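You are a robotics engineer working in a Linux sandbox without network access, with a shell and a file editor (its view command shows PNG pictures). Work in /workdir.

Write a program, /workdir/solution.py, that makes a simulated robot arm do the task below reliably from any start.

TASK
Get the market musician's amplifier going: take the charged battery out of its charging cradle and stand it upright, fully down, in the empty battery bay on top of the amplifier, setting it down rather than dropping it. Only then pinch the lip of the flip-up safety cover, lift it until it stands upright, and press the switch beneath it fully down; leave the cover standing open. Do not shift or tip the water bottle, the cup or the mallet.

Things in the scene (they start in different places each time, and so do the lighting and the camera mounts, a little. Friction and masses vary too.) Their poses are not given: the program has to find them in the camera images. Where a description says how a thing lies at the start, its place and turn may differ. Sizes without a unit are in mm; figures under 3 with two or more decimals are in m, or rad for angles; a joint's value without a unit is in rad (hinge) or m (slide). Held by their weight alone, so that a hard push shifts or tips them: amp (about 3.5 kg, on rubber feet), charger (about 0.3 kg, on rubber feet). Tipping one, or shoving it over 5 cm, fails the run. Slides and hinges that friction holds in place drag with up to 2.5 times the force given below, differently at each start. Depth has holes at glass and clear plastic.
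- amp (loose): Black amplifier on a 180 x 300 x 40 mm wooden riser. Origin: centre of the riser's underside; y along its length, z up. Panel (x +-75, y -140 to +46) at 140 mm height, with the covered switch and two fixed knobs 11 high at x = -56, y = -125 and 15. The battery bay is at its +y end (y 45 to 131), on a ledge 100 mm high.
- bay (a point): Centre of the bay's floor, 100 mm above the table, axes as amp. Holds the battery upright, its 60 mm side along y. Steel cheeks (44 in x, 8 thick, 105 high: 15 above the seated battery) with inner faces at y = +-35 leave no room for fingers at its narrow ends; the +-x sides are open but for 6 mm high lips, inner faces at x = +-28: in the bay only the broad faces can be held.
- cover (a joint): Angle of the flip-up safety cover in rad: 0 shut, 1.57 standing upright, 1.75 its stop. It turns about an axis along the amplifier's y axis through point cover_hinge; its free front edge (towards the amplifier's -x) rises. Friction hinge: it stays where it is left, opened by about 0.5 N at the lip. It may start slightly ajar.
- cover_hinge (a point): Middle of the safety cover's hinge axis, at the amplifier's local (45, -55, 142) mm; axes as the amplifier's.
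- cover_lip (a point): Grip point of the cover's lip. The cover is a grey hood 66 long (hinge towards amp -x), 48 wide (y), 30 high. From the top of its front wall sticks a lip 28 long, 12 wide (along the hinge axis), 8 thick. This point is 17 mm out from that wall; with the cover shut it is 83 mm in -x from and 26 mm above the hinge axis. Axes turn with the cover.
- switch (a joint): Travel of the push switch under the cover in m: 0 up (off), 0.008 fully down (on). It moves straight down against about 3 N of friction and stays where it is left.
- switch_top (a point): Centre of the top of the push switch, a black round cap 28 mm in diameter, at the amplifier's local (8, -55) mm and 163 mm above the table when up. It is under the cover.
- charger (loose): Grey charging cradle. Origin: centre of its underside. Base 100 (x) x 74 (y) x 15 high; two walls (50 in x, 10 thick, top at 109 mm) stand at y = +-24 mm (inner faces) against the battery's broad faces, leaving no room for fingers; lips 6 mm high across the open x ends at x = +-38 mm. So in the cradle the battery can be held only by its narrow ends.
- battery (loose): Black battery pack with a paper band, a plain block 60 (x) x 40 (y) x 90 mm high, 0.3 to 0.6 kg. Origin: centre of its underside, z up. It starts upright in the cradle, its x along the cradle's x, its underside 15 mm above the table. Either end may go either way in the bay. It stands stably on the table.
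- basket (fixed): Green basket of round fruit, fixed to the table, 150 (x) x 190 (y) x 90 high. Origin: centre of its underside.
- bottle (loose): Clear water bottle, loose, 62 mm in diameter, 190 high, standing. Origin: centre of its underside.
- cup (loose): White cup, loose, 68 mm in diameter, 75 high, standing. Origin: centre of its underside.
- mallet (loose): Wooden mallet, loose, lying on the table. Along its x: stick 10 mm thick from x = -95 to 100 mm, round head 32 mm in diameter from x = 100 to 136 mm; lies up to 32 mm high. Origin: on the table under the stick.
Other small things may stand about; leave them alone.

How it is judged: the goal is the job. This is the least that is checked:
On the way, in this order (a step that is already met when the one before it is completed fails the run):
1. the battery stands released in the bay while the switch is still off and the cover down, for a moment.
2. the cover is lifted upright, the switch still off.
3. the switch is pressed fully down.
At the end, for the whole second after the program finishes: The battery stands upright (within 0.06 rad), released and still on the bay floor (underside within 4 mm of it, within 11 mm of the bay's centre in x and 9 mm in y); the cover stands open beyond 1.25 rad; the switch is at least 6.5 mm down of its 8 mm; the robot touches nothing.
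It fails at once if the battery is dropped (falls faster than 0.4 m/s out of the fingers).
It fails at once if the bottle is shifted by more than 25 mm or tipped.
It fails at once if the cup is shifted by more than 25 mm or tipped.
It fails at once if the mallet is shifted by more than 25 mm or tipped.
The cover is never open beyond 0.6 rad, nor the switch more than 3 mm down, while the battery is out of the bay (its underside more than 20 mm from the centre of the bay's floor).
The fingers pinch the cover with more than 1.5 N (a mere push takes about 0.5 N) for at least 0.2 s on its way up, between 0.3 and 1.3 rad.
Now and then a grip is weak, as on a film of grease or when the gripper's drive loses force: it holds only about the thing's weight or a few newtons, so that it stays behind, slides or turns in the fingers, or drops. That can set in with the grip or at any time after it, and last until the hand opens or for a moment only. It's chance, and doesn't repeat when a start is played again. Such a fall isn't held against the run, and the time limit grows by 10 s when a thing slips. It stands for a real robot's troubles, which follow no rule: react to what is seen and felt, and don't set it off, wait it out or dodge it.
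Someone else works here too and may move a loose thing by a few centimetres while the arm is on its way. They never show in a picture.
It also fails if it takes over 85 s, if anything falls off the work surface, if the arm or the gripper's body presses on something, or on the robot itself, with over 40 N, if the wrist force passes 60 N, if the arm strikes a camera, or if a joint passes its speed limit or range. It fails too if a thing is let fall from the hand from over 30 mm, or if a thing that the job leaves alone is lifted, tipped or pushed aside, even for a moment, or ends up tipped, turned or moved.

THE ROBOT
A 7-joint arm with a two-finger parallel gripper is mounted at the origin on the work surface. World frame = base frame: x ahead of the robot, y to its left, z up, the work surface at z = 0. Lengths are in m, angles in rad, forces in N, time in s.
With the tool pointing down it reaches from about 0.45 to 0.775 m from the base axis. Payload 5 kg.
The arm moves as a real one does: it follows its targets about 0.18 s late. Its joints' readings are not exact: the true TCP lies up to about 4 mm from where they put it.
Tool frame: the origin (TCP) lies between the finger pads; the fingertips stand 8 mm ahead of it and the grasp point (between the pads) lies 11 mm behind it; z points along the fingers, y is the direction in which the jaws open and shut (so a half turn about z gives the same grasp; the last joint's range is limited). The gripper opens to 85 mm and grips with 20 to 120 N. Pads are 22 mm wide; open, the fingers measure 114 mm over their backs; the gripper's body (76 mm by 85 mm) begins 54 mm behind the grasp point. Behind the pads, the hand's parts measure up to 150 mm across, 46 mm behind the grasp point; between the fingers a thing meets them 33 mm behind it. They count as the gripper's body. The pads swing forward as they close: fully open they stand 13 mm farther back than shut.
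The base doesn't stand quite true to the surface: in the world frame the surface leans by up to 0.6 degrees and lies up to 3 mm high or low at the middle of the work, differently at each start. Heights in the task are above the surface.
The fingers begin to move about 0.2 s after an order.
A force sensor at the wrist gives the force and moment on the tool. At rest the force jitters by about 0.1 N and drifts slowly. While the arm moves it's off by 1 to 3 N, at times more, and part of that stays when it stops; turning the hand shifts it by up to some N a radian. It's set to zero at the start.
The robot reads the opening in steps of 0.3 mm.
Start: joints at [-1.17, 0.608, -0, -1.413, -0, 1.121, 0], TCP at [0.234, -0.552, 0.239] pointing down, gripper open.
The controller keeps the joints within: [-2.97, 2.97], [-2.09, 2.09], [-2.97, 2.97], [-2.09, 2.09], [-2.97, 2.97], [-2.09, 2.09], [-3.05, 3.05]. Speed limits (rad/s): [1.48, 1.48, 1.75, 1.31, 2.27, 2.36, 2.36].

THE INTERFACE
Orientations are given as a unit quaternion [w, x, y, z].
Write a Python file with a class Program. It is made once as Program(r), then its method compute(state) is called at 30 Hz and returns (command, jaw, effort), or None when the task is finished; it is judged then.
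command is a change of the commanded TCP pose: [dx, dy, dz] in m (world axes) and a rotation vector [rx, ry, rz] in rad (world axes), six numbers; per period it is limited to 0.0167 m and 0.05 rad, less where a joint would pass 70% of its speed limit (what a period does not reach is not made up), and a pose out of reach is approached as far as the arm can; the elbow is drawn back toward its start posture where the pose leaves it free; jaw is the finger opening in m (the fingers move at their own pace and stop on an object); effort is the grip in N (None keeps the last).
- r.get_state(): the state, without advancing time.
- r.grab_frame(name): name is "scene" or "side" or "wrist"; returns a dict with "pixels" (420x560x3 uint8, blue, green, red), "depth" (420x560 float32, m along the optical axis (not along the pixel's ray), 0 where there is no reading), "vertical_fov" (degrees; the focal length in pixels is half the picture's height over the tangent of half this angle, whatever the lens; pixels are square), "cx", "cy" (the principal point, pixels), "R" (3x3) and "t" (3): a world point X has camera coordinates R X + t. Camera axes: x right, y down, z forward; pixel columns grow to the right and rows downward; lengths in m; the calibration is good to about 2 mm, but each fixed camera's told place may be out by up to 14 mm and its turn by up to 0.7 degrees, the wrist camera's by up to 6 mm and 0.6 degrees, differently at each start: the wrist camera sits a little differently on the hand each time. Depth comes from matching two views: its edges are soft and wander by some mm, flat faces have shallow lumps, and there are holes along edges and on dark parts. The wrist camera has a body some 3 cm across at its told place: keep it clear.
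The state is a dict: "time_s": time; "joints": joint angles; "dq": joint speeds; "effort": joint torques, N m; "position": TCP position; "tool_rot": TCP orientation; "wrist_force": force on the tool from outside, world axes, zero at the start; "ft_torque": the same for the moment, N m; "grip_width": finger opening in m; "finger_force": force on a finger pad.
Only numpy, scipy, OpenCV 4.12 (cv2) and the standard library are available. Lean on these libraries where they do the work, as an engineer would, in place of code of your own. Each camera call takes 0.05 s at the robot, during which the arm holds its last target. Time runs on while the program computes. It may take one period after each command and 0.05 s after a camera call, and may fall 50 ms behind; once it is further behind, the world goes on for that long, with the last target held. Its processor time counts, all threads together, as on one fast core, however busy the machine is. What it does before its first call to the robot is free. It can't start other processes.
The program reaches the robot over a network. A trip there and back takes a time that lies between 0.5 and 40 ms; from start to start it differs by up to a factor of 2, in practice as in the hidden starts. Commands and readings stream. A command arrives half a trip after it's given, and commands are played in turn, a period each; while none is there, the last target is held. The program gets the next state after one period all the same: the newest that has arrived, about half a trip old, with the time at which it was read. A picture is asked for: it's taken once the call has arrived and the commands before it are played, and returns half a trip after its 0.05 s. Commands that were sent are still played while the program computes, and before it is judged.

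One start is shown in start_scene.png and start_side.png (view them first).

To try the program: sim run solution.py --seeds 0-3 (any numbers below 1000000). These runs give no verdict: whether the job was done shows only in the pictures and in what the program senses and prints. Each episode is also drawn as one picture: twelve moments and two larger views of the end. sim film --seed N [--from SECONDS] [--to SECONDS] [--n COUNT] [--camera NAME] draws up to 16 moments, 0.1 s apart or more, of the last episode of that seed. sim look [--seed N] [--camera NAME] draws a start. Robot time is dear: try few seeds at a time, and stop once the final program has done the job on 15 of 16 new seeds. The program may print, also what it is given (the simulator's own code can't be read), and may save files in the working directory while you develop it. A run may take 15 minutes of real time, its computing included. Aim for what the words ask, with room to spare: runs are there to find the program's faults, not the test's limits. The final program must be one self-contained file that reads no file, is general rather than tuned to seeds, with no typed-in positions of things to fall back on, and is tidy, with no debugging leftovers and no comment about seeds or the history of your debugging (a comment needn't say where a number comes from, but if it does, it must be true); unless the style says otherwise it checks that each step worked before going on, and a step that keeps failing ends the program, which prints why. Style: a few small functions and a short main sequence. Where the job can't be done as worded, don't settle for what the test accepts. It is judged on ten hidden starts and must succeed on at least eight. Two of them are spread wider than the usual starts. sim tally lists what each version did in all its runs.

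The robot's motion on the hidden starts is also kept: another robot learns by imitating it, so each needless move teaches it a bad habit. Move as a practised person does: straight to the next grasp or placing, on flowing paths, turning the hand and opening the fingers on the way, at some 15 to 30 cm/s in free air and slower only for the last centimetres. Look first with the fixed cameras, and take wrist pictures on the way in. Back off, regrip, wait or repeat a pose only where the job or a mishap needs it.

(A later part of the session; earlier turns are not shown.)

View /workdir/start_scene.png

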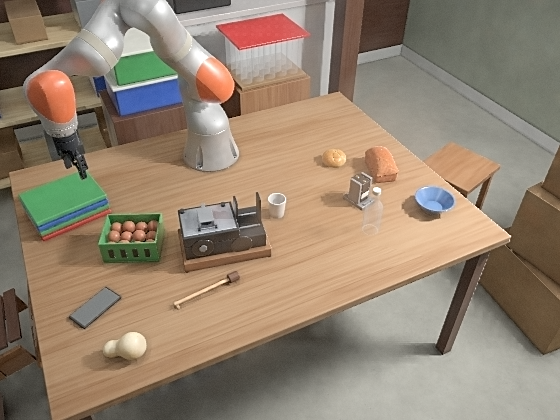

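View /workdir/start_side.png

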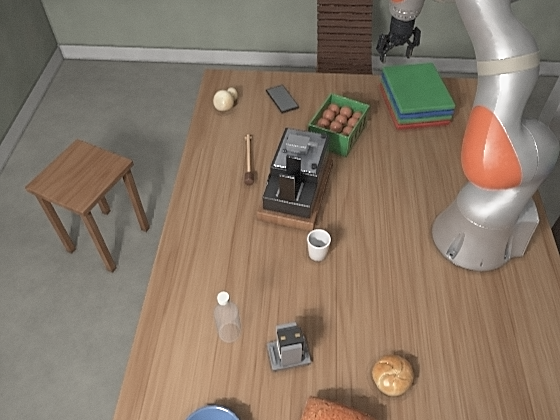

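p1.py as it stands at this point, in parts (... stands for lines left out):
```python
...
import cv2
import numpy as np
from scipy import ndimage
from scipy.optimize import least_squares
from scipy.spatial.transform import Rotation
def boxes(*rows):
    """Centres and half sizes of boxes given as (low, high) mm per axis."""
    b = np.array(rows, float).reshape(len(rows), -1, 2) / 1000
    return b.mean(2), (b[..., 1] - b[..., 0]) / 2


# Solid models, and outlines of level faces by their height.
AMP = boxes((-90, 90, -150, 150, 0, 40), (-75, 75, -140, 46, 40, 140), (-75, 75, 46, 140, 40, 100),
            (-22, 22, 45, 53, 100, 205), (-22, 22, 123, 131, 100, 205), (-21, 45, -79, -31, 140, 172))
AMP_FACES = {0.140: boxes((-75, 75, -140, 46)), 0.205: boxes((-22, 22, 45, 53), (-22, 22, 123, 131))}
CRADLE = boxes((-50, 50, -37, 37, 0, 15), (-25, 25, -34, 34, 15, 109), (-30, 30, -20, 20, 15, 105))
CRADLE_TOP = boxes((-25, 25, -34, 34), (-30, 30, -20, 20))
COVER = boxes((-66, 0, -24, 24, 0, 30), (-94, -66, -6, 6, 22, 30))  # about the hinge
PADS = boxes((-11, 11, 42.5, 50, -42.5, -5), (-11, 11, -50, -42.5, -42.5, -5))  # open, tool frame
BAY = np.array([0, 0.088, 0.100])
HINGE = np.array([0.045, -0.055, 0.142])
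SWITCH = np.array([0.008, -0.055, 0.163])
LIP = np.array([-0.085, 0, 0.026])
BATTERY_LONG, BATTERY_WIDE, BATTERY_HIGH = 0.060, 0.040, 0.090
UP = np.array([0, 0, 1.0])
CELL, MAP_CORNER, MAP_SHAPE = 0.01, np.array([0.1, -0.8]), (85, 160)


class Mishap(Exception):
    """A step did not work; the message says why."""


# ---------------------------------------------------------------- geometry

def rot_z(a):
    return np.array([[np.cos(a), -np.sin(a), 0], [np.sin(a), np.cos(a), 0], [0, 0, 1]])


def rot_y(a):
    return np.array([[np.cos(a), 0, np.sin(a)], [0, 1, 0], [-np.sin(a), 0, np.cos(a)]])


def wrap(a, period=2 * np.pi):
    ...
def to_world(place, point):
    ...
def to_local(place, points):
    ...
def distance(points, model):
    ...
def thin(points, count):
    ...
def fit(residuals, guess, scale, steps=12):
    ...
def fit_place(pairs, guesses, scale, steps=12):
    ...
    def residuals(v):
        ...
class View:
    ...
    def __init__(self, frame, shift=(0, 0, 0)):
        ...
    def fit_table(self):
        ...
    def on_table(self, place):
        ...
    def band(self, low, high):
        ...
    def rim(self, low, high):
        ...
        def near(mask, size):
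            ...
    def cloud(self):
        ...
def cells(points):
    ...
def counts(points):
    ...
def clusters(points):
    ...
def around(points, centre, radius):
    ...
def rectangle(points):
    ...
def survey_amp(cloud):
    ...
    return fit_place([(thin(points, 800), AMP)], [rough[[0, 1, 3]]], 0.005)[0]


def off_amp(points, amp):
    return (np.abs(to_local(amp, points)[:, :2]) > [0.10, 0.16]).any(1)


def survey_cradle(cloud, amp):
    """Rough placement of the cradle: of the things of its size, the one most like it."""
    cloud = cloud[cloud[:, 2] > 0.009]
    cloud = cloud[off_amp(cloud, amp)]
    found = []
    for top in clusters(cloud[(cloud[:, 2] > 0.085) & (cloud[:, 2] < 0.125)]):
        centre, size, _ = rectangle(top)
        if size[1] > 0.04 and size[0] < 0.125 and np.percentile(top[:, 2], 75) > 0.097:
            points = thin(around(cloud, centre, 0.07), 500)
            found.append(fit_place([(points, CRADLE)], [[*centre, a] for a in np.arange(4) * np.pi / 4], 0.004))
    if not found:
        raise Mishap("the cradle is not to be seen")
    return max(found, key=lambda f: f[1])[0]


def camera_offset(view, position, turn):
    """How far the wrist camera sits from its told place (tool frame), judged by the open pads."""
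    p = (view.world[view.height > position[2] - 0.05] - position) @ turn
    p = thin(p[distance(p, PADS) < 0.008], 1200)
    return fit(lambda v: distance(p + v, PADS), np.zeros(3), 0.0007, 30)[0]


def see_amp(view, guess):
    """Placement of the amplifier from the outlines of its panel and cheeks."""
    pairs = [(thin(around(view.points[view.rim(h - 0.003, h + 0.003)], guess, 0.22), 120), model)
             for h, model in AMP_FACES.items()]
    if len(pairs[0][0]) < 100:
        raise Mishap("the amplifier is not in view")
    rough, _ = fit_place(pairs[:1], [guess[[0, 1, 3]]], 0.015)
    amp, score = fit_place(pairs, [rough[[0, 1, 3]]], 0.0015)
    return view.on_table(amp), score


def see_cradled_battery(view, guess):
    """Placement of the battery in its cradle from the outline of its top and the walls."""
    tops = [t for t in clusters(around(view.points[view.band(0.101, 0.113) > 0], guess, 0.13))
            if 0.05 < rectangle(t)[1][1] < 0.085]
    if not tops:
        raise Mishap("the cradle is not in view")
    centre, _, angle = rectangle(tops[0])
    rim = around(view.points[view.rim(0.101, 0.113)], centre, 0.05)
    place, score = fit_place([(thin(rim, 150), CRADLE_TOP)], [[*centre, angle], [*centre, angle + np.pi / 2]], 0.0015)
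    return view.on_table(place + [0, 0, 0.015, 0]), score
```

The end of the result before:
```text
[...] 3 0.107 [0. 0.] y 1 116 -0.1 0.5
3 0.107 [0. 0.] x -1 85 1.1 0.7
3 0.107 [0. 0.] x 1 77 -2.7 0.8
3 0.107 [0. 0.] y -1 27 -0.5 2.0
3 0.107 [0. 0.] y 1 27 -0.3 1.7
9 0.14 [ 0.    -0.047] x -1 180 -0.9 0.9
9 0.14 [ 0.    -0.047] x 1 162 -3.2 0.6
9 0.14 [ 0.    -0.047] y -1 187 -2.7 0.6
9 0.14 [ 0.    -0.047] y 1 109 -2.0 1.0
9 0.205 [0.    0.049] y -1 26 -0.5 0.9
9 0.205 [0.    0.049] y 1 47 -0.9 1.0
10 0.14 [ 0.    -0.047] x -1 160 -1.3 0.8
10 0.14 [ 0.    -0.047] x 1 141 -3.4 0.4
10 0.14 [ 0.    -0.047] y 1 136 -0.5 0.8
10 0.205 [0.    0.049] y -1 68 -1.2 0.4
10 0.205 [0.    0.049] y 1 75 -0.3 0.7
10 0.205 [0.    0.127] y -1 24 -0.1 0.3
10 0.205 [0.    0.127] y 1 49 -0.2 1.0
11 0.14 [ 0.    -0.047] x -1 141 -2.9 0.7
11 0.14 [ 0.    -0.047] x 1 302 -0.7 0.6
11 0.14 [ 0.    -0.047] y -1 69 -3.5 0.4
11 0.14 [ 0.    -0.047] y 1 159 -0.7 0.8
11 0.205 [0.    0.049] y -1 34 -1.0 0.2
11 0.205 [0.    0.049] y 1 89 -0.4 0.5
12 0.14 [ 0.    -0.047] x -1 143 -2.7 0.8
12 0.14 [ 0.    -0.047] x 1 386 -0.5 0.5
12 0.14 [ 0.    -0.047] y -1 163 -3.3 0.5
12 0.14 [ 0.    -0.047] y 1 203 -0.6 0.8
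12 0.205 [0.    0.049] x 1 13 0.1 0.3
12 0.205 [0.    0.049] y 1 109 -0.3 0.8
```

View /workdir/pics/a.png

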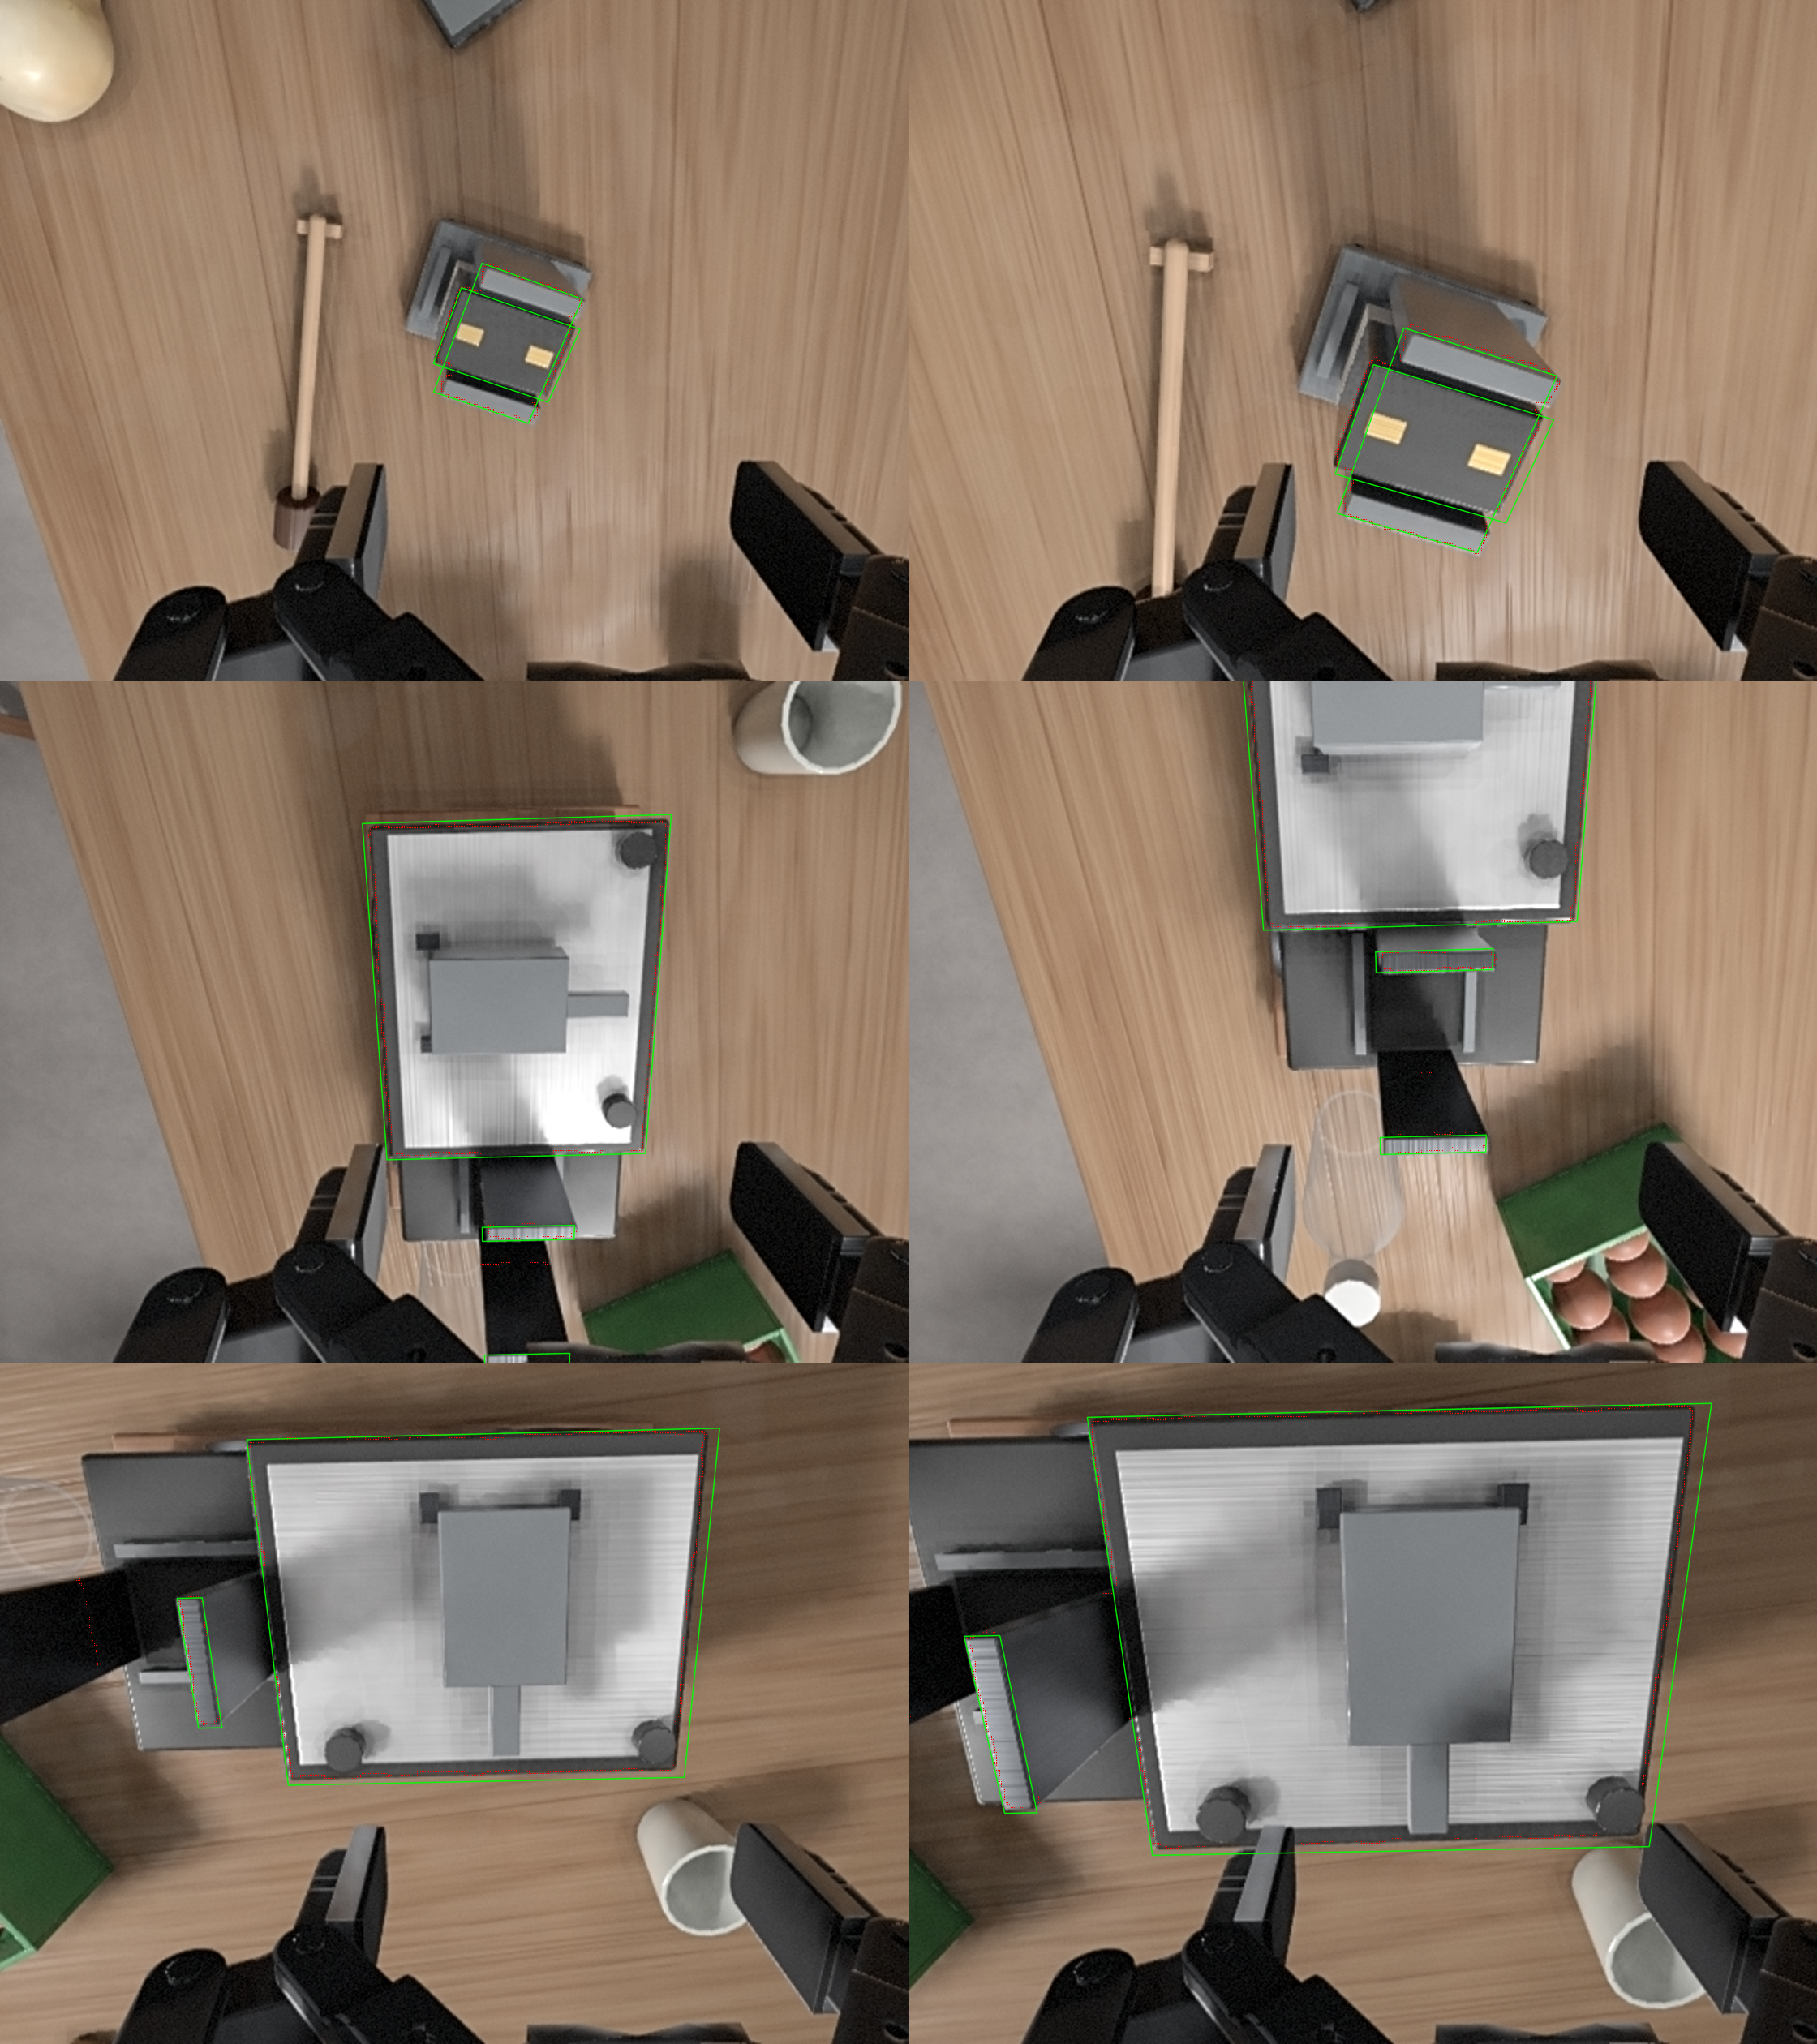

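```bash
cd /workdir; python3 - <<'E'
s=open('p1.py').read()
s=s[:s.index('def see_amp')]
s=s.replace('''AMP_FACES = {0.140: boxes((-75, 75, -140, 46)), 0.205: boxes((-22, 22, 45, 53), (-22, 22, 123, 131))}''','''AMP_FACES = {0.140: boxes((-73, 73, -137.5, 44.5)),  # the panel, less its rounded edges
             0.205: boxes((-22, 22, 45, 53), (-22, 22, 123, 131))}''')
s=s.replace('CRADLE_TOP = boxes((-25, 25, -34, 34), (-30, 30, -20, 20))\n','CRADLE_TOP = boxes((-25, 25, -34, 34), (-30, 30, -20, 20))\nCRADLE_SIDES = boxes((-60, 60, -33.5, 33.5))\nBATTERY_ENDS = boxes((-29.5, 29.5, -40, 40))\n')
s=s.replace('-42.5, -5), (-11, 11, -50, -42.5, -42.5, -5))','-44.5, -7), (-11, 11, -50, -42.5, -44.5, -7))')
s=s.replace('''UP = np.array([0, 0, 1.0])
''','''UP = np.array([0, 0, 1.0])
DOWNWARD = np.diag([1.0, -1, -1])  # the tool at yaw 0
''')
s=s.replace('''MAP_SHAPE = 0.01, np.array([0.1, -0.8]), (85, 160)
''','''MAP_SHAPE = 0.01, np.array([0.1, -0.8]), (85, 160)

RATE = 30
RAMP = 11  # periods in which a stroke gathers or loses speed
FAST, NEAR, CREEP = 0.28, 0.14, 0.012
GRIP_DEPTH = 0.028  # TCP below the battery's top
FINGERTIP = 0.008
HAND = ((-0.010, 0.060), (0.045, 0.078), (0.115, 0.098))  # fingers, knuckles, camera: (above TCP, radius)
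LOAD = ((GRIP_DEPTH - BATTERY_HIGH, 0.037),)
CAMERA = np.array([0.078, -0.022, -0.135])
''')
s+='''def see_amp(view, guess):
    """Placement of the amplifier from the outlines of its panel and cheeks."""
    pairs = [(thin(around(view.points[view.rim(h - 0.003, h + 0.003)], guess, 0.22), count), model)
             for (h, model), count in zip(AMP_FACES.items(), (200, 100))]
    if len(pairs[0][0]) < 100:
        raise Mishap("the amplifier is not in view")
    rough, _ = fit_place(pairs[:1], [guess[[0, 1, 3]]], 0.015)
    amp, score = fit_place(pairs, [rough[[0, 1, 3]]], 0.002)
    if score < 0.55:
        raise Mishap("what is in view does not match the amplifier")
    return view.on_table(amp)


def see_cover(view, amp):
    """The cover's angle."""
    p = around(view.points[::2, ::2][view.band(0.167, 0.245)[::2, ::2] > 0], to_world(amp, HINGE), 0.1)
    p = to_local(amp * [1, 1, 0, 1], p) - HINGE
    p = thin(p[(np.abs(p[:, 1]) < 0.02) & (np.linalg.norm(p, axis=1) < 0.102)], 200)
    if len(p) < 50:
        raise Mishap("the cover is not in view")

    def residuals(v):
        return distance(p @ rot_y(v[0]), COVER)
    start = min(np.arange(0, 1.8, 0.05), key=lambda a: np.minimum(np.abs(residuals([a])), 0.005).sum())
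    return fit(residuals, [start], 0.001)[0][0]


def see_cradled_battery(view, guess):
    """Placement of the battery in its cradle, or None if it is not seen there."""
    for top in clusters(around(view.points[view.band(0.101, 0.113) > 0], guess, 0.15)):
        centre, size, _ = rectangle(top)
        walls = top[top[:, 2] > np.median(top[:, 2]) + 0.002]
        if size[1] < 0.05 or size[0] > 0.09 or len(walls) < 50:
            continue
        along = np.linalg.eigh(np.cov(walls[:, :2].T))[1][:, 0]
        rim = thin(around(view.points[view.rim(0.101, 0.113)], centre, 0.05), 200)
        rough, score = fit_place([(rim, CRADLE_TOP)], [[*centre, np.arctan2(along[1], along[0])]], 0.004)
        x, y, _ = np.abs(to_local(rough, rim)).T
        pairs = [(rim[(y < 0.017) & (x > 0.02)], BATTERY_ENDS), (rim[(y > 0.03) & (x < 0.02)], CRADLE_SIDES)]
        if score > 0.6 and min(len(p) for p, _ in pairs) > 15:
            return view.on_table(fit_place(pairs, [rough[[0, 1, 3]]], 0.002)[0] + [0, 0, 0.015, 0])
    return None


def see_loose_battery(view, guess):
    """Placement (yaw along the longer level side) and height of the battery resting on any face."""
    smooth = cv2.blur(view.height, (3, 3))
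    slope = np.hypot(cv2.Sobel(smooth, cv2.CV_32F, 1, 0), cv2.Sobel(smooth, cv2.CV_32F, 0, 1)) / 8
    level = ((slope < 0.0005) & (view.band(0.03, 0.24) > 0)).astype(np.uint8)
    n, labels, stats, _ = cv2.connectedComponentsWithStats(level, connectivity=4)
    found = []
    for k in np.flatnonzero(stats[1:, cv2.CC_STAT_AREA] > 500) + 1:
        face = view.points[labels == k]
        centre, size, angle = rectangle(face)
        h = np.median(face[:, 2])
        for long, wide, high in ((60, 40, 0.090), (90, 60, 0.040), (90, 40, 0.060)):
            rests = min(abs(h - high - support) for support in (0, 0.100, 0.140)) < 0.008
            if rests and np.abs(size * 1000 + 4 - [long, wide]).max() < 10:
                rim = thin(around(view.points[view.rim(h - 0.003, h + 0.003)], centre, 0.06), 150)
                if len(rim) > 30:
                    outline = boxes((-long / 2, long / 2, -wide / 2, wide / 2))
                    place, _ = fit_place([(rim, outline)], [[*centre, angle]], 0.003)
                    found.append((view.on_table(place + [0, 0, h - high, 0]), high))
    if not found:
        raise Mishap("the battery is not in view")
    return min(found, key=lambda f: np.linalg.norm((f[0] - guess)[:2]))


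def see_held_battery(view, position, turn, span, guess):
    """Where the battery's centre sits in the hand, as (x, z, pitch) in the tool frame."""
    p = (view.world[::2, ::2].reshape(-1, 3) - position) @ turn
    model = np.zeros((1, 3)), np.array([[BATTERY_LONG + BATTERY_WIDE - span, span, BATTERY_HIGH]]) / 2
    p = p[(np.abs(p[:, 1]) < span / 2 - 0.005) & (p[:, 2] > -0.038) & (p[:, 2] < 0.065) & (np.abs(p[:, 0]) < 0.07)]
    if len(p) < 100:
        raise Mishap("the battery is not between the fingers")
    p = thin(p, 250)

    def residuals(v):
        return distance((p - [v[0], 0, v[1]]) @ rot_y(v[2]), model)
    held, score = fit(residuals, fit(residuals, guess, 0.01)[0], 0.0015)
    if score < 0.5:
        raise Mishap("the battery sits oddly in the fingers")
    return held


class Terrain:
    """Heights of everything on the table, on a grid."""

    def __init__(self, cloud):
        self.centres = MAP_CORNER + CELL * (np.moveaxis(np.indices(MAP_SHAPE), 0, 2) + 0.5)
        self.seen = counts(cloud) > 0
        self.top = np.zeros(MAP_SHAPE)
        self.add(cloud)

    def add(self, cloud):
        top, total = np.zeros(MAP_SHAPE), np.zeros(MAP_SHAPE)
        np.maximum.at(top, cells(cloud), cloud[:, 2])
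        np.add.at(total, cells(cloud), cloud[:, 2])
        top *= (total > 0.007 * counts(cloud)) & (counts(cloud[cloud[:, 2] > 0.007]) > 2)
        # Of the clear bottle only the cap shows, so tall things count as wider.
        self.top = np.maximum.reduce([self.top, top, cv2.dilate(top * (top > 0.15), disc(0.02))])

    def add_model(self, place, model):
        local = to_local(place, np.dstack([self.centres, self.top]))[..., :2]
        for centre, half in zip(*model):
            inside = (np.abs(local - centre[:2]) < half[:2] + CELL / 2).all(2)
            self.top[inside] = np.maximum(self.top[inside], centre[2] + half[2])

    def floor(self, shape):
        """The lowest TCP height in each cell at which the hand, however turned, stays clear."""
        return np.max([cv2.dilate(self.top, disc(radius + 0.025)) - above for above, radius in shape], axis=0)

    def room(self, height):
        """Distance of each cell from the nearest thing above this height."""
        return ndimage.distance_transform_edt(self.top <= height) * CELL

    def free_spot(self, start, end):
        """A roomy patch of bare table in reach that makes the least detour between two points."""
        z = BATTERY_HIGH - GRIP_DEPTH
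        spare = np.min([self.room(max(0, z + above - 0.01)) - radius for above, radius in HAND + LOAD], axis=0)
        spare = np.minimum(spare, ndimage.distance_transform_edt(self.seen) * CELL - 0.02)
        way = sum(np.linalg.norm(self.centres - p[:2], axis=2) for p in (start, end))
        reach = np.linalg.norm(self.centres, axis=2)
        cost = way + 15 * np.maximum(0.045 - spare, 0) + 100 * ((reach < 0.47) | (reach > 0.74))
        best = np.unravel_index(cost.argmin(), MAP_SHAPE)
        if spare[best] < 0.01:
            raise Mishap("there is no free patch of table to regrip on")
        return self.centres[best]


def disc(radius):
    return cv2.getStructuringElement(cv2.MORPH_ELLIPSE, (2 * round(radius / CELL) + 1,) * 2)


# ---------------------------------------------------------------- moving
# A pose is (x, y, z, yaw, lean): the TCP, the hand's turn about the vertical, its tilt about the
# jaw axis. Strokes are planned in polar form, (r, bearing, z, yaw, lean), to swing round the base.

def pose_at(position, yaw, lean=0.0):
    return np.array([*position, yaw, lean])


def raised(pose, height):
    return pose + [0, 0, height, 0, 0]


def tool_turn(yaw, lean=0.0):
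    return rot_z(yaw) @ DOWNWARD @ rot_y(lean)


def polar(pose):
    x, y = pose[..., 0], pose[..., 1]
    return np.concatenate([np.stack([np.hypot(x, y), np.arctan2(y, x)], -1), pose[..., 2:]], -1)


def cartesian(q):
    r, b = q[..., 0], q[..., 1]
    return np.concatenate([np.stack([r * np.cos(b), r * np.sin(b)], -1), q[..., 2:]], -1)


def main_joints(q):
    """Joints 1, 2, 4, 6 and 7 along a polar path, for the elbow up and the hand upright."""
    r, rise = q[:, 0], q[:, 2] - 0.069
    span = np.minimum(np.hypot(r, rise), 0.815)
    elbow = np.arccos(np.clip((span ** 2 - 0.42 ** 2 - 0.4 ** 2) / (2 * 0.42 * 0.4), -1, 1))
    shoulder = np.arctan2(r, rise) - elbow / 2
    return np.stack([q[:, 1], shoulder, elbow, shoulder + elbow, q[:, 1] - q[:, 3]], 1)


def stroke(path, speed, ramp=RAMP):
    """Steps per period along a polar path (a function of 0..1), within the arm's speed limits."""
    q = path(np.linspace(0, 1, 13)[:, None])
    step = np.diff(cartesian(q), axis=0)
    seconds = 12 * max(np.linalg.norm(step[:, :3], axis=1).max() / speed, np.abs(step[:, 3:] / [1.35, 0.6]).max(),
                       np.abs(np.diff(main_joints(q), axis=0) / [0.85, 0.85, 0.8, 1.4, 1.4]).max())
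    pace = np.convolve(np.ones(int(seconds * RATE) + 1), np.hanning(ramp + 2)[1:-1])
    return np.diff(path(np.r_[0, np.cumsum(pace)][:, None] / pace.sum()), axis=0)


def line(start, end, speed, ramp=RAMP):
    a, b = polar(start), polar(end)
    return stroke(lambda s: a + s * (b - a), speed, ramp)


def overlaid(first, second, delay=0):
    """Two strokes added, the second beginning some periods after the first."""
    steps = np.zeros((max(len(first), delay + len(second)), 5))
    steps[:len(first)] = first
    steps[delay:delay + len(second)] += second
    return steps


def blended(start, first, second, corner, floor):
    """Two strokes with the corner between them rounded as widely as the terrain allows."""
    for delay in range(max(0, len(first) - len(second)), len(first)):
        steps = overlaid(first, second, delay)
        path = cartesian(polar(start) + np.cumsum(steps, axis=0))
        plumb = np.linalg.norm(path[:, :2] - corner[:2], axis=1) < 0.0015
        if (plumb | (path[:, 2] > floor[cells(path)] + 0.012))[delay:].all():
            return steps
    return overlaid(first, second, len(first))


class Arm:
    """Plays strokes, which may overlap so that one flows into the next. Generators yield once a period."""

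    def __init__(self, state):
        self.state = state
        x_axis = Rotation.from_quat(state["tool_rot"], scalar_first=True).as_matrix()[:, 0]
        self.q = polar(pose_at(state["position"], np.arctan2(x_axis[1], x_axis[0])))
        self.plan = np.zeros((0, 5))
        self.jaw, self.effort = 0.085, 60.0
        self.span = None  # width of what is being held

    @property
    def goal(self):
        return cartesian(self.q + self.plan.sum(0))

    @property
    def force(self):
        return self.state["wrist_force"]

    def command(self):
        old = cartesian(self.q)
        self.q, self.plan = self.q + self.plan[:1].sum(0), self.plan[1:]
        new = cartesian(self.q)
        turn = Rotation.from_matrix(tool_turn(*new[3:]) @ tool_turn(*old[3:]).T).as_rotvec()
        return np.r_[(new - old)[:3], turn], self.jaw, self.effort

    def add(self, steps):
        self.plan = overlaid(self.plan, steps)

    def go(self, pose, speed=FAST, ramp=RAMP):
        self.add(line(self.goal, pose, speed, ramp))

    def halt(self):
        """Drop the plan and take the target back to where the arm is."""
        self.plan = self.plan[:0]
        self.go(pose_at(self.state["position"], *self.q[3:]), 0.3, 1)

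    def holds(self):
        return self.span is not None and abs(self.state["grip_width"] - self.span) < 0.005

    def run(self, lead=0, limit=15):
        """Play the plan until only `lead` periods of it are left."""
        rest = self.force
        while len(self.plan) > lead:
            yield
            if self.span and not self.holds():
                raise Mishap("the grip was lost")
            if np.linalg.norm(self.force - rest) > limit:
                raise Mishap("the hand ran into something")

    def wait(self, seconds, until=lambda: False):
        for _ in range(round(seconds * RATE)):
            if until():
                return True
            yield
        return until()

    def grip(self, span, effort):
        """Close on something of this width; a feeble grip is taken afresh."""
        for _ in range(3):
            self.jaw, self.effort = 0.0, effort
            firm = yield from self.wait(1.2, lambda: self.state["finger_force"] > 0.6 * effort)
            if abs(self.state["grip_width"] - span) > 0.005:
                raise Mishap(f"the fingers closed to {self.state['grip_width'] * 1000:.0f} mm, not {span * 1000:.0f}")
            self.span = span
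            if firm:
                return
            yield from self.release(span + 0.01)
        raise Mishap("the grip stays feeble")

    def release(self, opening):
        self.jaw, self.span = opening, None
        if not (yield from self.wait(1.5, lambda: self.state["grip_width"] > opening - 0.008)):
            raise Mishap("the fingers do not open")

    def press_down(self, pose, early, late, force, creep=CREEP):
        """Descend, creeping from `early` above the pose to `late` below it, until the force is felt."""
        rest = self.force[2]
        self.go(raised(pose, early), NEAR)
        self.plan = overlaid(self.plan, line(raised(pose, early), raised(pose, -late), creep, 5),
                             max(0, len(self.plan) - 6))
        felt = yield from self.wait(len(self.plan) / RATE + 0.3, lambda: self.force[2] - rest > force)
        self.halt()
        return felt


# ---------------------------------------------------------------- the job

class Program:
    def __init__(self, robot):
        self.robot = robot
        self.arm = Arm(robot.get_state())
        self.job = self.main()

    def compute(self, state):
        self.arm.state = state
        try:
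            next(self.job)
        except StopIteration:
            return None
        except Mishap as why:
            print("Giving up:", why)
            return None
        return self.arm.command()

    def main(self):
        self.survey()
        yield from self.attempt(self.load_battery)
        yield from self.attempt(self.open_cover)
        yield from self.attempt(self.press_switch)
        print("The battery is in the bay, the cover open and the switch down.")

    def attempt(self, step, tries=4):
        """Do a step; after a mishap draw the hand straight up and do it again."""
        for _ in range(tries):
            try:
                return (yield from step())
            except Mishap as why:
                print(f"{step.__name__}: {why}")
                yield from self.back_off()
        raise Mishap(f"{step.__name__} failed {tries} times")

    def back_off(self):
        arm = self.arm
        arm.halt()
        yield from arm.wait(0.2)
        if not arm.holds():
            yield from arm.release(min(0.085, arm.state["grip_width"] + 0.025))
        floor = self.terrain.floor(HAND + LOAD if arm.span else HAND)[cells(arm.goal)]
        arm.go(raised(arm.goal, max(0.03, floor + 0.025 - arm.goal[2])), NEAR)
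        yield from arm.wait(len(arm.plan) / RATE)

    # ---- looking

    def survey(self):
        """Find amplifier, cradle and clutter with the fixed cameras, and calibrate the wrist camera."""
        clouds = {name: View(self.robot.grab_frame(name)).cloud() for name in ("scene", "side")}
        amps = {name: survey_amp(cloud) for name, cloud in clouds.items()}
        self.amp = amps["side"] + wrap(amps["scene"] - amps["side"]) / 2
        self.shifts = {name: (self.amp - amp)[:3] for name, amp in amps.items()}
        cloud = np.vstack([clouds[name] + self.shifts[name] for name in clouds])
        self.battery = survey_cradle(cloud, self.amp) + [0, 0, 0.015, 0]
        self.terrain = Terrain(cloud)
        self.terrain.add_model(self.amp, AMP)
        self.cover = 0.0

        frame, position = self.robot.grab_frame("wrist"), self.arm.state["position"]
        turn = Rotation.from_quat(self.arm.state["tool_rot"], scalar_first=True).as_matrix()
        self.mount = frame["R"] @ turn, frame["R"] @ position + frame["t"]  # the tool in the camera
        self.offset = camera_offset(View(frame), position, turn)

    def resurvey(self):
        """Add to the terrain whatever has been moved since, leaving out the hand."""
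        cloud = np.vstack([View(self.robot.grab_frame(name), shift).cloud() for name, shift in self.shifts.items()])
        self.terrain.add(cloud[np.linalg.norm(cloud[:, :2] - self.arm.goal[:2], axis=1) > 0.12])

    def look(self):
        """A wrist picture, with the tool's position and turn when it was taken."""
        frame = self.robot.grab_frame("wrist")
        turn = frame["R"].T @ self.mount[0]
        view = View(frame, turn @ self.offset)
        view.tool = frame["R"].T @ (self.mount[1] - frame["t"]), turn
        return view

    # ---- getting there

    def best_yaw(self, position, yaws):
        """Of equivalent hand turns (modulo a full turn), the nearest that suits wrist and camera."""
        goal, bearing = polar(self.arm.goal), np.arctan2(position[1], position[0])
        room = self.terrain.room(position[2] + 0.09)

        def cost(yaw):
            cramped = max(0, 0.06 - room[cells(position + tool_turn(yaw) @ CAMERA)])
            return abs((yaw - bearing) - (goal[3] - goal[1])) + 200 * cramped + 100 * (abs(yaw - bearing) > 2.85)
        return min((bearing + wrap(yaw - bearing) for yaw in yaws), key=cost)

    def travel(self, pose):
        """Plan a flowing way up, across and down to a pose, no higher than the terrain demands."""
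        arm, start = self.arm, self.arm.goal
        floor = self.terrain.floor(HAND + LOAD if arm.span else HAND)
        height = floor[cells(cartesian(np.linspace(polar(start), polar(pose), 60)))].max() + 0.025
        leave, arrive = raised(start, max(0, height - start[2])), raised(pose, max(0, height - pose[2]))
        steps = line(leave, arrive, FAST)
        if leave[2] > start[2]:
            steps = blended(start, line(start, leave, FAST), steps, start, floor)
        if arrive[2] > pose[2]:
            steps = blended(start, steps, line(arrive, pose, FAST), pose, floor) if leave[2] == start[2] else \\
                self.landing(start, steps, line(arrive, pose, FAST), pose, floor)
        arm.add(steps)

    def landing(self, *a):
        return blended(*a)

    def approach(self, pose, aim, heights):
        """Go to hover over a pose, which `aim` corrects from a wrist picture at each of the heights."""
        arm = self.arm
        self.travel(raised(pose, heights[0]))
        for k in range(len(heights) + 3):
            yield from arm.run(lead=6)
            old, pose = pose, aim(self.look())
            agreed = np.linalg.norm((pose - old)[:2]) < 0.005 and np.abs(pose - old)[3:].max() < 0.08
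            if k + 1 >= len(heights) and agreed:
                arm.go(pose_at([*pose[:2], arm.goal[2]], *pose[3:]), NEAR, 7)
                return pose
            arm.go(raised(pose, heights[min(k + 1, len(heights) - 1)]), NEAR)
            yield
        raise Mishap("the pictures do not agree on where to go")

    # ---- the battery

    def load_battery(self):
        if not self.arm.holds():
            yield from self.pick_battery()
        if self.arm.span == BATTERY_LONG:
            yield from self.regrip_battery()
        yield from self.seat_battery()

    def battery_grasp(self, span):
        """The pose that takes the standing battery across this one of its sides."""
        position = self.battery[:3] + UP * (BATTERY_HIGH - GRIP_DEPTH)
        yaw = self.battery[3] + (np.pi / 2 if span == BATTERY_LONG else 0)
        return pose_at(position, self.best_yaw(position, (yaw, yaw + np.pi)))

    def pick_battery(self):
        arm, span = self.arm, BATTERY_LONG

        def aim(view):
            found = see_cradled_battery(view, self.battery)
            if found is None:
                raise Mishap("the battery is not in its cradle")
            self.battery = found
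            return self.battery_grasp(span)
        arm.jaw = span + 0.02
        arm.go((yield from self.approach(self.battery_grasp(span), aim, (0.12, 0.06))), NEAR)
        yield from arm.run()
        arm.jaw = 0.0
        yield
        self.resurvey()
        yield from self.take_battery(span)

    def take_battery(self, span):
        yield from self.arm.grip(span, 60.0)
        self.held = np.array([0, BATTERY_HIGH / 2 - GRIP_DEPTH, 0])

    def placing(self, floor_point, yaw):
        """The pose at which the battery, as it sits in the hand, stands upright on this point."""
        x, z, pitch = self.held
        lean = -pitch if abs(pitch) > 0.025 else 0.0
        return pose_at(floor_point + UP * BATTERY_HIGH / 2 - tool_turn(yaw, lean) @ [x, 0, z], yaw, lean)

    def set_down(self, pose):
        """Lower the battery until it is felt to stand at the height it should."""
        if not (yield from self.arm.press_down(pose, 0.004, 0.008, 6.0)):
            raise Mishap("the battery was not felt to touch down")
        if self.arm.state["position"][2] > pose[2] + 0.005:
            raise Mishap("the battery caught on something above its place")

    def regrip_battery(self):
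        """Stand the battery on the table and turn the open hand round it to its broad faces."""
        arm, bay = self.arm, to_world(self.amp, BAY)
        spot = self.terrain.free_spot(arm.goal, bay)
        bearing, last = np.arctan2(spot[1], spot[0]), self.bay_yaw()
        share = 0.7 * np.linalg.norm(spot - arm.goal[:2]) / (np.linalg.norm(spot - arm.goal[:2]) + np.linalg.norm(spot - bay[:2]))
        twist = np.pi / 2 * (np.sign(last - arm.goal[3]) if abs(last - arm.goal[3]) > 0.8 else np.sign(bearing - arm.goal[3]))
        yaw = arm.goal[3] + share * (last - arm.goal[3] - twist)
        yaw = np.clip(yaw, bearing - 2.7 - min(twist, 0), bearing + 2.7 - max(twist, 0))

        def aim(view):
            self.held = see_held_battery(view, *view.tool, arm.span, self.held)
            self.battery = view.on_table(np.array([*spot, 0, yaw + np.pi / 2]))
            return self.placing(self.battery[:3], yaw)
        yield from self.set_down((yield from self.approach(self.placing(np.array([*spot, 0]), yaw), aim, (0.035,))))
        yield from arm.release(0.085)
        arm.go(pose_at(self.battery[:3] + UP * (BATTERY_HIGH - GRIP_DEPTH), yaw), NEAR, 5)
        yield from arm.run(lead=5)
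        arm.go(arm.goal + [0, 0, 0, twist, 0], ramp=8)
        yield from arm.run(lead=1)
        yield from self.take_battery(BATTERY_WIDE)

    def bay_yaw(self):
        """The hand's turn at the bay: the camera over the panel, unless the wrist cannot turn so far."""
        bay = to_world(self.amp, BAY)
        bearing = np.arctan2(bay[1], bay[0])
        turn = wrap(self.amp[3] - np.pi / 2 - bearing)
        return bearing + (turn if abs(turn) < 2.85 else wrap(turn + np.pi))

    def seat_battery(self):
        arm = self.arm

        def aim(view):
            self.held = see_held_battery(view, *view.tool, arm.span, self.held)
            self.amp = see_amp(view, self.amp)
            return self.placing(to_world(self.amp, BAY), self.bay_yaw())
        rough = self.placing(to_world(self.amp, BAY), self.bay_yaw())
        yield from self.set_down((yield from self.approach(rough, aim, (0.135, 0.125))))
        self.terrain.add_model(self.amp, AMP)
        yield from arm.release(0.062)
        arm.go(raised(arm.goal, 0.07))
        yield from arm.run(lead=3)
        self.battery, high = see_loose_battery(self.look(), to_world(self.amp, [*BAY]).tolist() + np.zeros(3) if False else np.r_[to_world(self.amp, BAY), 0])
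        if not self.seated(high):
            raise Mishap("the battery does not stand in the bay")

    def seated(self, high):
        off = np.abs(to_local(self.amp, self.battery[:3]) - BAY)
        return high == BATTERY_HIGH and (off < [0.009, 0.007, 0.0035]).all()

    # ---- the cover and the switch

    def amp_yaw(self):
        return self.amp[3]

    def lip_pose(self, angle):
        return pose_at(to_world(self.amp, HINGE + rot_y(angle) @ LIP), self.amp_yaw())

    def open_cover(self):
        """Pinch the lip by its sides and carry it round the hinge; it pivots between the pads."""
        arm = self.arm

        def aim(view):
            self.amp = see_amp(view, self.amp)
            self.cover = see_cover(view, self.amp)
            return self.lip_pose(self.cover)
        self.travel_jaw = 0.034
        arm.jaw = 0.034
        arm.go((yield from self.approach(self.lip_pose(self.cover), aim, (0.075, 0.04))), NEAR)
        yield from arm.run()
        yield from arm.grip(0.012, 20.0)
        start = self.cover
        arm.add(stroke(lambda s: polar(np.array([self.lip_pose(start + u * (np.pi / 2 - start)) for u in s[:, 0]])), 0.09))
        yield from arm.run(limit=25)
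        yield from arm.release(0.028)
        arm.go(self.switch_pose() + [0, 0, 0.06, 0, 0], NEAR)
        yield from arm.run(lead=3)
        self.cover = see_cover(self.look(), self.amp)
        if self.cover < 1.42:
            raise Mishap(f"the cover stands at only {self.cover:.2f} rad")

    def switch_pose(self):
        return pose_at(to_world(self.amp, SWITCH + UP * FINGERTIP), self.amp_yaw())

    def press_switch(self):
        arm = self.arm
        arm.jaw = 0.0
        pose = self.switch_pose()
        felt = yield from arm.press_down(pose, 0.002, 0.013, 14.0, 0.016)
        depth = pose[2] - arm.state["position"][2]
        arm.go(raised(pose, 0.06))
        yield from arm.wait(len(arm.plan) / RATE)
        print(felt, depth)
        self.look()
'''
open('solution.py','w').write(s)
E
cat > devtail.py <<'E'

import pickle, os, time
_P = Program
class _Rob:
    def __init__(s, r, o): s.r=r; s.o=o
    def get_state(s): return s.r.get_state()
    def grab_frame(s, n):
        f=s.r.grab_frame(n); s.o.pics.append((n, s.o.arm.state['time_s'], f)); return f
def _trace(name):
    f=globals()[name]
    def g(*a,**k):
        t=time.process_time(); r=f(*a,**k)
        _ev.append((_now[0],name,r,round(time.process_time()-t,3))); return r
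    globals()[name]=g
_ev=[];_now=[0]
for _n in ('see_amp','see_cover','see_cradled_battery','see_loose_battery','see_held_battery','camera_offset','survey_cradle','see_switch'):
    if _n in globals(): _trace(_n)
class Program(_P):
    def __init__(s, r):
        s.pics=[]; s.log=[]; _ev.clear(); super().__init__(_Rob(r,s))
    def compute(s, st):
        _now[0]=st['time_s']
        try: c=super().compute(st)
        except Exception:
            import traceback; print(traceback.format_exc()); c=None
        g=s.job; names=[]
        while g is not None and hasattr(g,'gi_code'): names.append(g.gi_code.co_name); g=g.gi_yieldfrom
        s.log.append((st,cartesian(s.arm.q),s.arm.jaw,'/'.join(names[2:])))
        if c is None or st['time_s']>83:
            k=len([f for f in os.listdir('data') if f.startswith('r')])
            pickle.dump(dict(log=s.log,pics=s.pics,ev=_ev,mount=s.mount,offset=s.offset,top=s.terrain.top),open(f'data/r{k}.pkl','wb')); print('log',k)
            return None
        return c
E
cat > run.sh <<'E'
cat solution.py devtail.py > dev.py; sim run dev.py --seeds $1
E
cat > lg.py <<'E'
import pickle,sys,numpy as np
np.set_printoptions(precision=4,suppress=True,linewidth=220)
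d=pickle.load(open(f'data/r{sys.argv[1]}.pkl','rb'))
if len(sys.argv)==2:
    for e in d['ev']:print(*e)
    last=None
    for st,q,j,n in d['log']:
        if n!=last:print(round(st['time_s'],2),n,q,((st['position']-q[:3])*1000).round(1),st['wrist_force'].round(1),round(st['grip_width']*1000,1),round(st['finger_force'],1));last=n
else:
    a,b=map(float,sys.argv[2:4]);k=int(sys.argv[4]) if len(sys.argv)>4 else 1
    for st,q,j,n in d['log'][::k]:
        if a<=st['time_s']<=b:print(round(st['time_s'],2),n.split('/')[-1],(st['position']*1000).round(1),((st['position']-q[:3])*1000).round(1),st['wrist_force'].round(1),j,round(st['grip_width']*1000,1),round(st['finger_force'],1))
E
bash run.sh 0; python3 lg.py 0
```

```text
seed 0: ran (20.61 s, 0.08 s of it while the program computed)
  peaks (forces smoothed over 0.04 s; joint_speed as a share of its limit): {'wrist_N': 22.51, 'joint_speed': 0.51}
  printed:
    load_battery: the battery is not in view
    load_battery: the battery is not in its cradle
    load_battery: the battery is not in its cradle
    load_battery: the battery is not in its cradle
    Giving up: load_battery failed 4 times
    log 0
seed 0 drawn, picture: /workdir/pics/film_14_0.png
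1 run
0.0 survey_cradle [ 0.5909 -0.3829  0.      2.687 ] 0.036
0.0 camera_offset [ 0.003  -0.0025  0.0011] 0.016
1.9333 see_cradled_battery [ 0.6049 -0.3931  0.0204  2.7799] 0.008
2.5667 see_cradled_battery [ 0.6056 -0.3936  0.0201  2.7388] 0.008
5.2167 see_held_battery [-0.0006  0.0178 -0.0012] 0.004
10.3167 see_held_battery [0.0002 0.0174 0.0034] 0.004
10.3167 see_amp [ 0.6636  0.1229  0.008  -0.0938] 0.008
10.6167 see_held_battery [0.0001 0.0174 0.0028] 0.004
10.6167 see_amp [ 0.6641  0.1235  0.0082 -0.0932] 0.004
15.9083 see_cradled_battery None 0.004
17.2 see_cradled_battery None 0.0
18.4667 see_cradled_battery None 0.0
0.0 load_battery/pick_battery/approach/run [ 0.2342 -0.5524  0.2393 -1.1702  0.    ] [-0.1 -0.  -0. ] [0. 0. 0.] 85.5 0.0
1.93 load_battery/pick_battery/approach [ 0.5848 -0.3885  0.2046 -2.0089  0.    ] [-39.1 -33.5  29.1] [ 2.1 -0.6  1.9] 80.1 0.0
2.03 load_battery/pick_battery/approach/run [ 0.5878 -0.3859  0.2008 -2.0163  0.    ] [-23.  -20.3  21.3] [ 4.1  1.5 -1.3] 80.1 0.0
2.57 load_battery/pick_battery/run [ 0.604  -0.3924  0.146  -1.9402  0.    ] [-6.  4. 23.] [ 1.3 -0.8  0.1] 80.1 0.0
3.4 load_battery/pick_battery [ 0.6056 -0.3936  0.0821 -1.9736  0.    ] [-0.1  0.   7.6] [ 0.8 -0.8 -0.8] 80.1 0.0
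3.43 load_battery/pick_battery/take_battery/grip/wait [ 0.6056 -0.3936  0.0821 -1.9736  0.    ] [-0.1  0.   5.6] [ 0.9 -0.7 -0.8] 80.1 0.0
3.78 load_battery/regrip_battery/approach/run [ 0.6056 -0.3936  0.0822 -1.9736  0.    ] [ 0.1 -0.1  0.3] [ 4.6 -3.2  6.2] 59.1 64.7
5.22 load_battery/regrip_battery/set_down/press_down/wait [ 0.6255 -0.1924  0.1051 -2.268   0.    ] [  1.7 -47.2  48. ] [ 2.6 -1.6 -2.7] 59.1 64.9
6.22 load_battery/regrip_battery/release/wait [ 0.6245 -0.1854  0.068  -2.2792  0.    ] [0. 0. 0.] [-3.5 -2.  13.5] 59.1 67.0
6.58 load_battery/regrip_battery/run [ 0.6245 -0.1854  0.068  -2.278   0.    ] [-0. -0. -0.] [ 1.5 -1.2  0. ] 79.8 0.0
7.95 load_battery/regrip_battery/take_battery/grip/wait [ 0.625  -0.185   0.0673 -0.7084  0.    ] [-0.1  0.  -0.1] [-1.   0.3  0.3] 84.9 0.0
8.52 load_battery/seat_battery/approach/run [ 0.625  -0.185   0.0674 -0.7084  0.    ] [ 0.1 -0.1  0.1] [-1.1 -0.8  2.7] 39.3 61.6
10.32 load_battery/seat_battery/approach [ 0.6628  0.2106  0.2969 -1.6648  0.    ] [  8.3 -50.3  -0.8] [ 0.7 -0.4 -3.2] 39.3 60.6
10.42 load_battery/seat_battery/approach/run [ 0.6622  0.2142  0.2969 -1.6733  0.    ] [  5.3 -29.7  -0.5] [ 0.2  3.4 -2.7] 39.3 60.6
10.62 load_battery/seat_battery/set_down/press_down/wait [ 0.6689  0.2128  0.2958 -1.6697  0.    ] [-5.3 -3.2  0.8] [ 0.1  1.1 -3. ] 39.3 60.6
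12.28 load_battery/seat_battery/release/wait [ 0.6722  0.2112  0.1705 -1.664   0.    ] [0. 0. 0.] [-1.6 -2.4  7.1] 39.3 61.7
12.62 load_battery/seat_battery/run [ 0.6722  0.2112  0.1706 -1.664   0.    ] [ 0.   0.  -0.2] [ 0.7 -0.1  0.1] 56.0 0.0
13.12 back_off/wait [ 0.6722  0.2112  0.2295 -1.664   0.    ] [  0.2   0.1 -18.4] [0.3 0.2 1. ] 62.0 0.0
13.38 back_off/release/wait [ 0.6724  0.2113  0.2112 -1.664   0.    ] [ 0.2  0.  12.2] [ 0.8  0.2 -0.9] 62.0 0.0
13.71 back_off/wait [ 0.6724  0.2113  0.2112 -1.664   0.    ] [-0.   0.   0.4] [ 0.8 -0.5 -0.1] 78.1 0.0
14.28 load_battery/pick_battery/approach/run [ 0.6724  0.2112  0.2412 -1.6641  0.    ] [ 0.1  0.1 -6.4] [ 0.8 -0.5  0.6] 84.9 0.0
15.91 back_off/wait [ 0.6329 -0.1668  0.205  -2.2592  0.    ] [13.2 33.7 24.2] [ 2.1 -0.8  1. ] 80.1 0.0
16.73 load_battery/pick_battery/approach/run [ 0.6461 -0.1331  0.2591 -2.2592  0.    ] [ 0.1 -0.1 -6.5] [ 1.5 -0.8  0.9] 84.9 0.0
17.2 back_off/wait [ 0.6304 -0.173   0.2043 -2.2763  0.    ] [ 8.  18.6 25.8] [ 1.9 -1.4  0.2] 80.1 0.0
18.03 load_battery/pick_battery/approach/run [ 0.6385 -0.1544  0.26   -2.2763  0.    ] [ 0.1 -0.  -6.4] [ 1.3 -1.2  0.9] 84.9 0.0
18.47 back_off/wait [ 0.629  -0.1764  0.2078 -2.2787  0.    ] [ 5.1 11.  26.1] [ 1.7 -0.8  0.3] 80.1 0.0
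19.3  [ 0.6342 -0.1654  0.264  -2.2787  0.    ] [ 0.1 -0.  -6.5] [ 0.9 -1.2  0.7] 84.9 0.0
```

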